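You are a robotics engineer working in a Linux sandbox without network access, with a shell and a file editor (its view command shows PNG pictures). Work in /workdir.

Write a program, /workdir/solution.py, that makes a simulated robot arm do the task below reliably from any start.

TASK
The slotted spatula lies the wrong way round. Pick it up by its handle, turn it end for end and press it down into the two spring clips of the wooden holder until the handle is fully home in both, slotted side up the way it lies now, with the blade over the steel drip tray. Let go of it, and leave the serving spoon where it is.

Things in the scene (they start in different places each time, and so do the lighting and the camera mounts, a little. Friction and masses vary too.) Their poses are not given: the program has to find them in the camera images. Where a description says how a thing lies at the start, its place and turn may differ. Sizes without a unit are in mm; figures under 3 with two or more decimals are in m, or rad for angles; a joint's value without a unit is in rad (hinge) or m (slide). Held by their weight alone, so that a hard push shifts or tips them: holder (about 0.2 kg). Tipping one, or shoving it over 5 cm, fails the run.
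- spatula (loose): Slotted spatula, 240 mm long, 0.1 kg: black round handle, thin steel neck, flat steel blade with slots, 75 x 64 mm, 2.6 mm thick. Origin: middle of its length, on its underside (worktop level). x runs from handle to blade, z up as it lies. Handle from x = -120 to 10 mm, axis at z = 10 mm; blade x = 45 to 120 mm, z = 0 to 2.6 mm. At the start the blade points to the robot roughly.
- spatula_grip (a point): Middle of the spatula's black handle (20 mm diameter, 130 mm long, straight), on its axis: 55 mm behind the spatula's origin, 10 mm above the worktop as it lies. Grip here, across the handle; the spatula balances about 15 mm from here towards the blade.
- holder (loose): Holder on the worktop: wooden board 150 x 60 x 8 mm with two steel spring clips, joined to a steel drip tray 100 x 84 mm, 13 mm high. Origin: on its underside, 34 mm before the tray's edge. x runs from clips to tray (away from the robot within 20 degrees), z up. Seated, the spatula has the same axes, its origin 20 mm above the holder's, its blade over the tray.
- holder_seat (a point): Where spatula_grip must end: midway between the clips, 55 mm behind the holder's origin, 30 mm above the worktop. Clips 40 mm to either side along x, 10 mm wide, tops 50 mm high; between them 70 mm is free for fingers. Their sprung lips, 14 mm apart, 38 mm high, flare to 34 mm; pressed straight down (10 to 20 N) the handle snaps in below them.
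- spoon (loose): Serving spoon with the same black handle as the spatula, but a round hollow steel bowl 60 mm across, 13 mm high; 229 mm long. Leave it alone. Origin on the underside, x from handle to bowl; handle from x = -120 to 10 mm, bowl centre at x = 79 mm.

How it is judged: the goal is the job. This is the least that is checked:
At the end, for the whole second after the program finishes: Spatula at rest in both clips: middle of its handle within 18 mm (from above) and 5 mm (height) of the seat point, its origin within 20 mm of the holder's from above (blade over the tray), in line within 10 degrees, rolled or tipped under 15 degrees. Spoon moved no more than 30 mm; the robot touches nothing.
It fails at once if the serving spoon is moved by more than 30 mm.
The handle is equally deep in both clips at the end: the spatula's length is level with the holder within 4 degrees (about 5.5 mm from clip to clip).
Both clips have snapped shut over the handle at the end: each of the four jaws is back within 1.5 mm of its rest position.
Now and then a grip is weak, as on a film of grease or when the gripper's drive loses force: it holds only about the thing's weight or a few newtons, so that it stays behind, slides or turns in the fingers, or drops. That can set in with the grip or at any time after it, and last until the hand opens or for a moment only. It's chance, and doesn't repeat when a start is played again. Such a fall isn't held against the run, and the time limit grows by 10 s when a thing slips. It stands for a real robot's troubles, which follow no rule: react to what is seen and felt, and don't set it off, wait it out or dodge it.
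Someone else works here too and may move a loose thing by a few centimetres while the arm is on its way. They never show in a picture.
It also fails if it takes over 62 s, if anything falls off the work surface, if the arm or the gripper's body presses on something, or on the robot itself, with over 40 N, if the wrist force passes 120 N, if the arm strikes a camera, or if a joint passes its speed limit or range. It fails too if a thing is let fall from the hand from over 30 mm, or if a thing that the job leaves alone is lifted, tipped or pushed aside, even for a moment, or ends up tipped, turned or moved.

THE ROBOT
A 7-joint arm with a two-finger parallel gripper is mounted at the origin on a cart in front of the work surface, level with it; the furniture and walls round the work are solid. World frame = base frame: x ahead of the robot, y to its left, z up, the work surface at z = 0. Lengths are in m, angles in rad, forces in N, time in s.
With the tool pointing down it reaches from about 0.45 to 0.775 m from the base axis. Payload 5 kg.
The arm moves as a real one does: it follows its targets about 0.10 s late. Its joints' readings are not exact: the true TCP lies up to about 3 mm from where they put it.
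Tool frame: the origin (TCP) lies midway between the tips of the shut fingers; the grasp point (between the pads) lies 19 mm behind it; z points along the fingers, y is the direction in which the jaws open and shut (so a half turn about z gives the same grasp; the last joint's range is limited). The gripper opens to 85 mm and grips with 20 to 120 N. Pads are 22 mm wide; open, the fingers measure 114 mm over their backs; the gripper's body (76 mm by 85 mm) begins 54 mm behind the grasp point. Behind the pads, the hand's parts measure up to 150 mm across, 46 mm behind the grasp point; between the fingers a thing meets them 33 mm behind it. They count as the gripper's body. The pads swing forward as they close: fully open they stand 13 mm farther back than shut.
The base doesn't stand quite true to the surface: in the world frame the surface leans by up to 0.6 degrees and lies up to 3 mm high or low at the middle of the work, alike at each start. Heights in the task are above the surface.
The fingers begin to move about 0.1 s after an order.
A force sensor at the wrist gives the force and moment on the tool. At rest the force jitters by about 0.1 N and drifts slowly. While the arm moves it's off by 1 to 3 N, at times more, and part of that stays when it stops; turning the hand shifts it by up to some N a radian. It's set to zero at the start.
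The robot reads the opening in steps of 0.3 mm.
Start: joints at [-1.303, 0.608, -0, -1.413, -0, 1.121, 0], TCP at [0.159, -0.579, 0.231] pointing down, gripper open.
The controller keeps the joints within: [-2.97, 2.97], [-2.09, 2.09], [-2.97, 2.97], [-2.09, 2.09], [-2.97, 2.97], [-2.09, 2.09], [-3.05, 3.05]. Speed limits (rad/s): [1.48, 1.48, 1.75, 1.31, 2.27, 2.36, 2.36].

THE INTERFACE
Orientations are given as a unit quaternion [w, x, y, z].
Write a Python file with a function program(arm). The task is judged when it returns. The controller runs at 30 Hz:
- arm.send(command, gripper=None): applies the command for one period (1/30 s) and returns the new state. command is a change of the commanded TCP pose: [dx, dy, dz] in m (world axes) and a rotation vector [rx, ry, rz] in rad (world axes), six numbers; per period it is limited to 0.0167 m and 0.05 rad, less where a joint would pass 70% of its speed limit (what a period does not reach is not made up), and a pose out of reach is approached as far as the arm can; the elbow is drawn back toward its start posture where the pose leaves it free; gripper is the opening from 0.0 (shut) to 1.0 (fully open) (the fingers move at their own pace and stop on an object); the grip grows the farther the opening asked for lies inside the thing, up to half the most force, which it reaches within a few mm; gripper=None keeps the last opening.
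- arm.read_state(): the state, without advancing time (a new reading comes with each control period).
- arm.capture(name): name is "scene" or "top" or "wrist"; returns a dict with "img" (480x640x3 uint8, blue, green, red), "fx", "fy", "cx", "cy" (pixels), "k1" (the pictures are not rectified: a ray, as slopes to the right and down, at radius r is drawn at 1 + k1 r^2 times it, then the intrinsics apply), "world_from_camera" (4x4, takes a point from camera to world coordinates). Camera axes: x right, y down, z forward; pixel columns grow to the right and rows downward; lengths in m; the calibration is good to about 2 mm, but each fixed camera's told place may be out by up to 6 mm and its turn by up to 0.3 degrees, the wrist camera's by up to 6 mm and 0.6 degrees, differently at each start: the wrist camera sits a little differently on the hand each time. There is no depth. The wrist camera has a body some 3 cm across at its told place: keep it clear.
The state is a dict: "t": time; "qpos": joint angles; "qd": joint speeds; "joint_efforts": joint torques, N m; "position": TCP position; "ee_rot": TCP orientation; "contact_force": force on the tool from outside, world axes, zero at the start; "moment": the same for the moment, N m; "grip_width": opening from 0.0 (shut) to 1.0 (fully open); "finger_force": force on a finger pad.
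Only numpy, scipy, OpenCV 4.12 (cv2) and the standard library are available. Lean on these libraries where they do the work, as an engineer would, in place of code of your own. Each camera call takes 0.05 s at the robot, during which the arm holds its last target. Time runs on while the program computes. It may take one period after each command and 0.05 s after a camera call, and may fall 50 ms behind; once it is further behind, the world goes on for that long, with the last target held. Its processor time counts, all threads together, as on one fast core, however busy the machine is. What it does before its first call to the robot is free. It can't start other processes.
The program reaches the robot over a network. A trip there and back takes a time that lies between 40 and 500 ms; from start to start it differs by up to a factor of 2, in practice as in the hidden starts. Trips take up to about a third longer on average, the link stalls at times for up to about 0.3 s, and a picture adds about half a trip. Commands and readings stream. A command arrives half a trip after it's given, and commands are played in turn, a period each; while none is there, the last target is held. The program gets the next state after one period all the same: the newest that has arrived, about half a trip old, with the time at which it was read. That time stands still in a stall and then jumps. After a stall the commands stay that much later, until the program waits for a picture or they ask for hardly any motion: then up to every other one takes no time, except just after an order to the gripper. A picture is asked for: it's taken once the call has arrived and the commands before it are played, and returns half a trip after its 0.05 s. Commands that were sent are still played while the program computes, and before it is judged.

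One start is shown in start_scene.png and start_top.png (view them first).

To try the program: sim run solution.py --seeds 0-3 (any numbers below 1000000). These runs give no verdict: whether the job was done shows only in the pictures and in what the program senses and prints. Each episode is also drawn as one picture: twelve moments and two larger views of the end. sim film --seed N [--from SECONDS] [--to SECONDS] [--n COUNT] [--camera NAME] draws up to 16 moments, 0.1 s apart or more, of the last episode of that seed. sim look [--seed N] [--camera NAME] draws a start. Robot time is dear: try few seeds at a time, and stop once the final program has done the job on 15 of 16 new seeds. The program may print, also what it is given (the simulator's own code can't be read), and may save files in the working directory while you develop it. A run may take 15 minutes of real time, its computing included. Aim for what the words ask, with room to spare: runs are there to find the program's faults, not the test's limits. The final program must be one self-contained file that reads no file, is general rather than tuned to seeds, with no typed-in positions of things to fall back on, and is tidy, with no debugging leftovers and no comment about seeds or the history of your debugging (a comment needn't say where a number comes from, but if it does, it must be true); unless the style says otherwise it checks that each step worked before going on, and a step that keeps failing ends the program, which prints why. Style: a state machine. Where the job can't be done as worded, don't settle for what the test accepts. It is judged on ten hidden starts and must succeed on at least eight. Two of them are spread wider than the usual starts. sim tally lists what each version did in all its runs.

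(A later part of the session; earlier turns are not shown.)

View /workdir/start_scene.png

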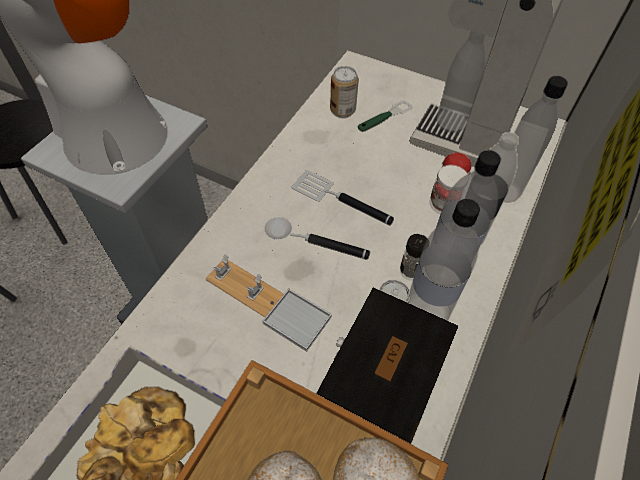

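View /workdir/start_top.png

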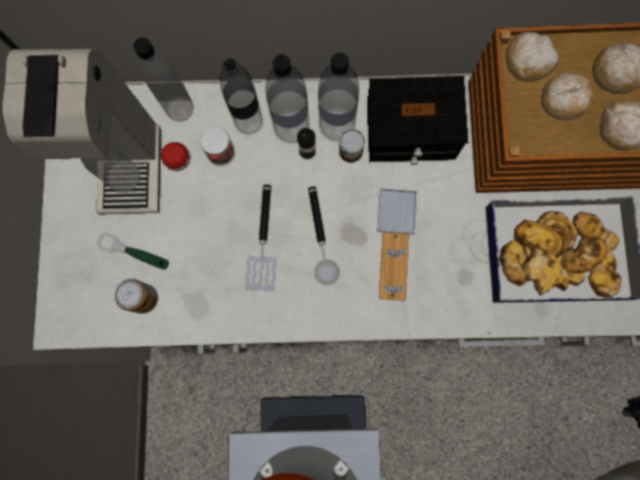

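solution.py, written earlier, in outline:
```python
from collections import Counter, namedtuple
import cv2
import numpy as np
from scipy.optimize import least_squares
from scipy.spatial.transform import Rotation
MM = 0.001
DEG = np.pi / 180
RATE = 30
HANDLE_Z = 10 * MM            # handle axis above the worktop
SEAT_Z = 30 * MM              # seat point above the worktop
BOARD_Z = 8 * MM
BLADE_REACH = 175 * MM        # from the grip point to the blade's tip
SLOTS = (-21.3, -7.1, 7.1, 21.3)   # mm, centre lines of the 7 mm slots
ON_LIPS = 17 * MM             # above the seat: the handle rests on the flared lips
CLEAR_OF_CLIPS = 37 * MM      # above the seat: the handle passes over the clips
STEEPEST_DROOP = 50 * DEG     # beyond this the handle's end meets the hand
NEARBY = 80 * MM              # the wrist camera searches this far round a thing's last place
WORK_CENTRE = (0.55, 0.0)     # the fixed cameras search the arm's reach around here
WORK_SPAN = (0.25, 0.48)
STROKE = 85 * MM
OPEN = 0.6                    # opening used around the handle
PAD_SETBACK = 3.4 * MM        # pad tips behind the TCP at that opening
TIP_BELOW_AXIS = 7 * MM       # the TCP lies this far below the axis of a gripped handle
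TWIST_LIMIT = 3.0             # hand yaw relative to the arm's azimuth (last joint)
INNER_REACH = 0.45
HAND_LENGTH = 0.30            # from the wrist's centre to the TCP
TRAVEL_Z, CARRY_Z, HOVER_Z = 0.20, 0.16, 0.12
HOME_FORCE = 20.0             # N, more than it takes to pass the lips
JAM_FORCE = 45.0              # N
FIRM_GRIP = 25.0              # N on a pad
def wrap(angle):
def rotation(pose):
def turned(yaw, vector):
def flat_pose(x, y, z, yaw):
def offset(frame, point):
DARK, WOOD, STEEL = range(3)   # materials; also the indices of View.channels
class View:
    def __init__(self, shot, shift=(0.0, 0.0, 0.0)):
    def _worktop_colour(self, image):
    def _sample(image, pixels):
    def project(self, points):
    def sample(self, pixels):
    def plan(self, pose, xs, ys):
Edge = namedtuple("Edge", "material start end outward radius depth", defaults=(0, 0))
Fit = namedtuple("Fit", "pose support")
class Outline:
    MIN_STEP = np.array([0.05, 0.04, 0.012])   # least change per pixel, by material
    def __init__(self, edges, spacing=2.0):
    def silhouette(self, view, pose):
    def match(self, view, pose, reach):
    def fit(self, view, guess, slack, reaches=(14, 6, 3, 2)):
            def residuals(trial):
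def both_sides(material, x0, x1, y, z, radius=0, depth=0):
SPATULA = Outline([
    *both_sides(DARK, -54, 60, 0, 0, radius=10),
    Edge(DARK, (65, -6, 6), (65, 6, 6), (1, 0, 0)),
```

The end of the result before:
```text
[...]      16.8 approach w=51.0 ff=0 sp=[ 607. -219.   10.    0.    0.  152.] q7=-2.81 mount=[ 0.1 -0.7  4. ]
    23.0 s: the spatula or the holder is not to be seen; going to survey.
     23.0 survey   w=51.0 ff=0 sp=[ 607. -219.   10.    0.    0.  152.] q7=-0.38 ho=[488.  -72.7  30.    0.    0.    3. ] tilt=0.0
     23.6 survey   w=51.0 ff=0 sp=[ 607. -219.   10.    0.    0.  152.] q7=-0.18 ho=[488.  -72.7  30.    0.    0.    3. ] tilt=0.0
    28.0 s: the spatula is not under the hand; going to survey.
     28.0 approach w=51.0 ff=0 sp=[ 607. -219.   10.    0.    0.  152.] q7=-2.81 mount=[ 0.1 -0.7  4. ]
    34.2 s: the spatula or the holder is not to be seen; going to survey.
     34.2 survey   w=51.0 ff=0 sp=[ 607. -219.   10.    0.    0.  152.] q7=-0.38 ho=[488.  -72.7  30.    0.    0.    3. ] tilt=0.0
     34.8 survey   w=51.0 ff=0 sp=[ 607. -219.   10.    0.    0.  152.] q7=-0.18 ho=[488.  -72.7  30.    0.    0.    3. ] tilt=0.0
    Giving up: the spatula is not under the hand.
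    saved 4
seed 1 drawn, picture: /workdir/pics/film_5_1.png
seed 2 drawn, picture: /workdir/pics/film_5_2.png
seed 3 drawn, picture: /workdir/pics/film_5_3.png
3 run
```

```bash
cd /workdir; cat > lib.py <<'E'
import pickle,time,numpy as np,cv2,sys
from solution import *
np.set_printoptions(precision=2,suppress=True,linewidth=200)
U=np.array([1e3]*3+[1/DEG]*3)
def hand(s): return np.r_[s['position'],Rotation.from_quat(s['ee_rot'],scalar_first=True).as_euler('xyz')]
def load(k): return pickle.load(open(f'd/run{k}.pkl','rb'))
def sheet(ims,n=3,f='m.png'):
    ims=list(ims)
    while len(ims)%n: ims.append(0*ims[0])
    cv2.imwrite(f,np.vstack([np.hstack(ims[i:i+n]) for i in range(0,len(ims),n)]))
def draw(im,v,O,pose,k=1):
    pts,t,a,d,found=O.match(v,pose,2);px=v.project(pts@rotation(pose).T+pose[:3])
    for p,f,e in zip(px,found,d): cv2.circle(im,(int(p[0]*k+k/2),int(p[1]*k+k/2)),1,(0,255,0) if f and abs(e)<1 else (0,0,255),-1)
E
cat > t4.py <<'E'
from lib import *
o=[]
for k in (3,4):
  sh,_=load(k)
  for i,(t,n,c,s) in enumerate(sh):
    if n!='wrist' or t not in('approach','align','verify') or (k==4 and i>1): continue
    h=hand(s);v=View(c);im=c['img'].copy()
    if t=='approach':
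        g=find_spatula(v,h[:2],(.08,.08));print(k,i,g is not None and g*U)
        if g is not None:
            f=SPATULA.fit(v,g,np.array([.01]*3+[5*DEG]*3));print(f.pose*U,f.support);draw(im,v,SPATULA,f.pose)
    else:
        g=find_holder(v,h[:2],(.08,.08));print(k,i,g is not None and g*U)
        f=HOLDER.fit(v,g,np.array([10 * MM] * 2 + [4 * MM, 0.1 * DEG, 0.1 * DEG, 5 * DEG]));print(f.pose*U,f.support);draw(im,v,HOLDER,f.pose)
    o.append(im)
sheet(o)
E
python3 t4.py
```

View /workdir/m.png

View /workdir/pics/film_5_1.png

```text
3 1 [649.01 -74.93  10.     0.     0.   164.  ]
[647.04 -74.24   7.82  -0.39  -1.96 161.76] Counter({(0, False): 118, (2, False): 54, (2, True): 26})
3 3 [649.01 -74.94  10.     0.     0.   164.  ]
[646.39 -73.85   8.05   2.1    0.51 162.06] Counter({(0, False): 118, (2, True): 28, (2, False): 17, (0, True): 8})
3 7 [454.85 224.5   30.     0.     0.   -15.  ]
[454.71 224.39  26.93  -0.    -0.05 -13.99] Counter({(1, False): 117, (1, True): 22})
3 9 [454.65 224.79  30.     0.     0.   -15.  ]
[454.75 224.57  27.02  -0.    -0.05 -13.99] Counter({(1, False): 117, (1, True): 8})
3 10 [455.94 224.87  30.     0.     0.   -15.  ]
[455.59 224.18  27.17  -0.    -0.03 -13.85] Counter({(1, False): 120, (1, True): 26})
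4 1 False
```

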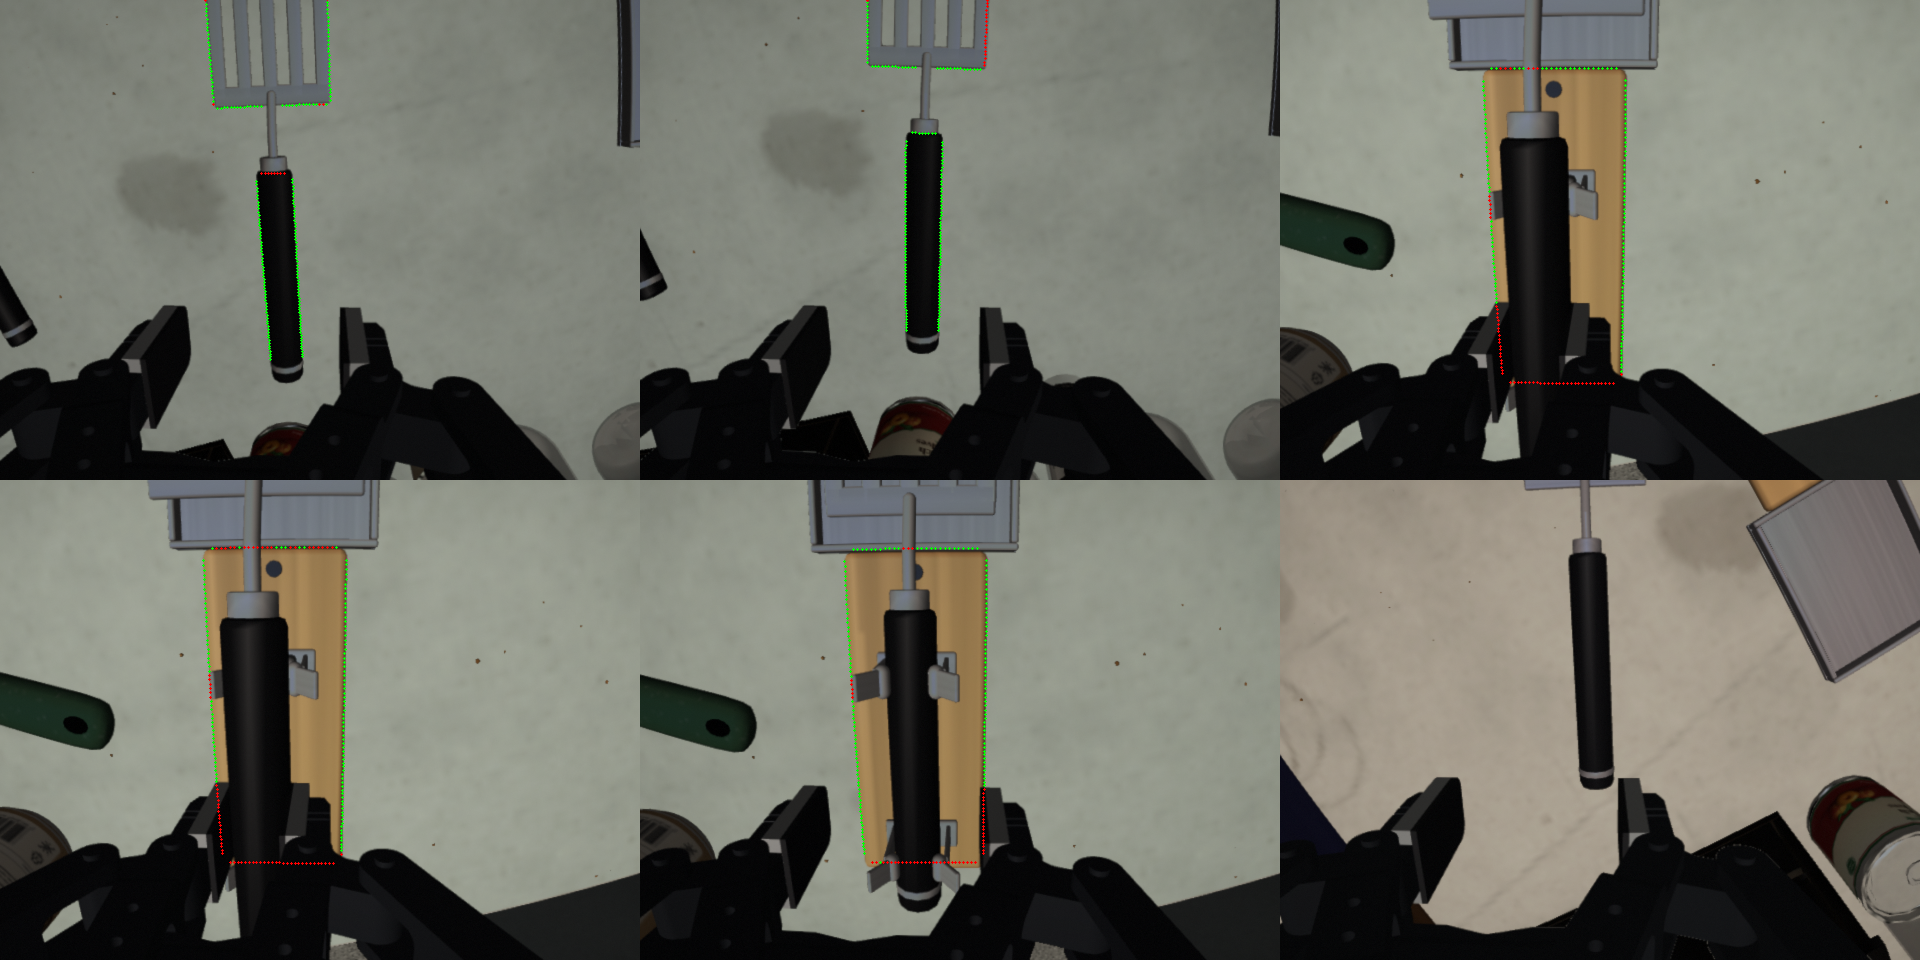

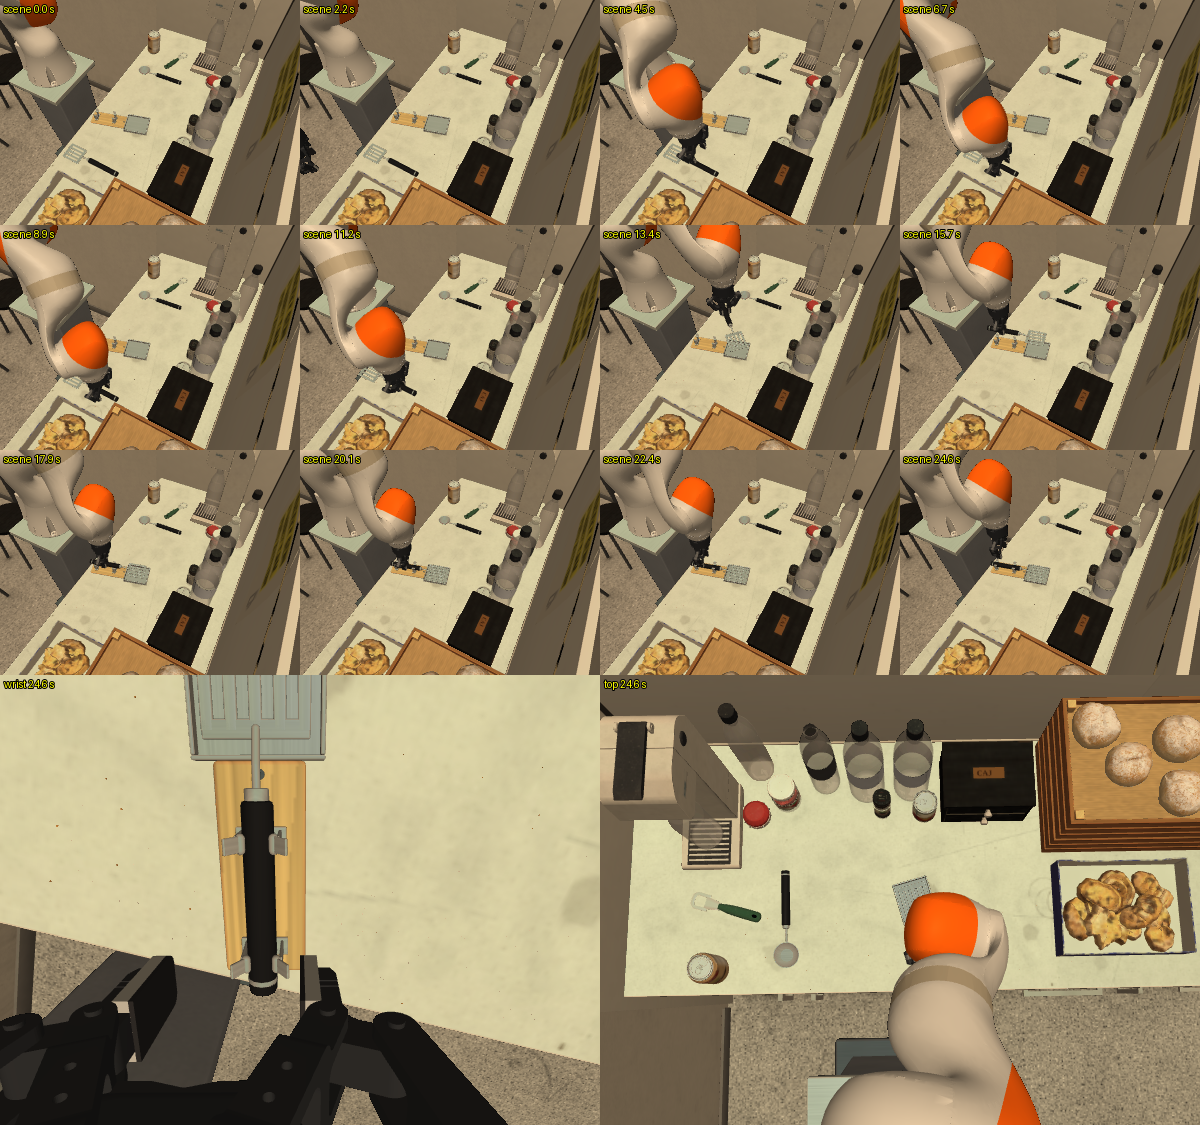

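```bash
cd /workdir; cat > t5.py <<'E'
from lib import *
for k in (2,3):
    sh,log=load(k)
    L=[s for t,c,s in log if t=='grasp'][-14:]+[s for t,c,s in log if t=='lift'][:22]
    print(' '.join(f"{s['grip_width']*85:.0f}/{s['position'][2]*1e3:.1f}:{s['contact_force'][2]:.0f}" for s in L))
def rect(c,v,pose,z,x0=-80,x1=120):
    X,Y=np.meshgrid(np.arange(x1,x0,-.2),np.arange(45,-45,-.2),indexing='ij')
    P=np.dstack([X,Y,0*X+z])*MM@rotation(pose).T+pose[:3]
    im=cv2.remap(c['img'],v.project(P).astype('f'),None,cv2.INTER_CUBIC);im=(255*(im/255.)**.7).astype('u1')
    for k in range(0,1000,50): cv2.line(im,(0,k),(60,k),(0,0,255));cv2.putText(im,str(x1-k//5),(0,k-2),0,.4,(0,0,255))
    return im
sh,_=load(3);o=[]
for i in (6,10):
    t,n,c,s=sh[i];v=View(c);h=hand(s);p=measure_holder(v,find_holder(v,h[:2],(.08,.08)));print(t,p*U);o.append(rect(c,v,p,-22))
for i in (1,4):
    t,n,c,s=sh[i];v=View(c);h=hand(s);g=find_spatula(v,h[:2],(.08,.08));p=SPATULA.fit(v,g,np.array([.01]*3+[.001,.001,.1])).pose;print(t,p*U);o.append(rect(c,v,p,7 if i==4 else -7.4))
sheet(o,4)
E
python3 t5.py
```

View /workdir/m.png

```text
49/-0.9:-0 44/-0.9:-0 39/-0.9:-0 34/-0.9:-0 29/-0.9:9 24/-0.7:22 19/-0.5:26 18/-0.2:24 18/-0.3:23 18/-0.3:23 18/-0.3:23 18/-0.3:23 18/-0.3:23 18/-0.3:23 18/-0.3:23 18/-0.3:23 18/-0.3:23 18/-0.3:23 18/-0.3:23 18/-0.3:23 18/-0.3:23 18/-0.2:19 18/-0.1:7 18/0.3:-2 18/1.0:-3 18/2.4:-3 18/4.2:-3 18/6.4:-2 18/9.0:-2 18/11.6:-2 18/14.3:-1 18/16.8:0 18/19.1:0 18/20.9:0 18/22.3:-0 18/23.2:-1
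46/0.7:-0 42/0.7:-0 37/0.7:-0 32/0.7:-0 26/0.7:-0 20/0.8:7 18/1.0:12 18/1.1:7 18/1.1:8 18/1.1:8 18/1.1:8 18/1.1:8 18/1.1:8 18/1.1:8 18/1.1:8 18/1.1:8 18/1.1:8 18/1.1:8 18/1.1:8 18/1.1:8 18/1.1:8 18/1.1:8 18/1.1:7 18/1.2:0 18/1.4:-2 18/2.0:-2 18/3.2:-2 18/4.8:-2 18/6.8:-2 18/9.9:-2 18/11.9:-2 18/15.3:-0 18/17.2:-0 18/19.6:0 18/21.6:0 18/23.2:0
carry [454.66 224.18  30.06   0.    -0.   -14.01]
verify [455.59 224.18  27.17  -0.    -0.03 -13.85]
approach [646.94 -73.78  11.32   0.01  -0.04 161.95]
grasp [645.83 -74.63   7.88   0.     0.01 162.  ]
```

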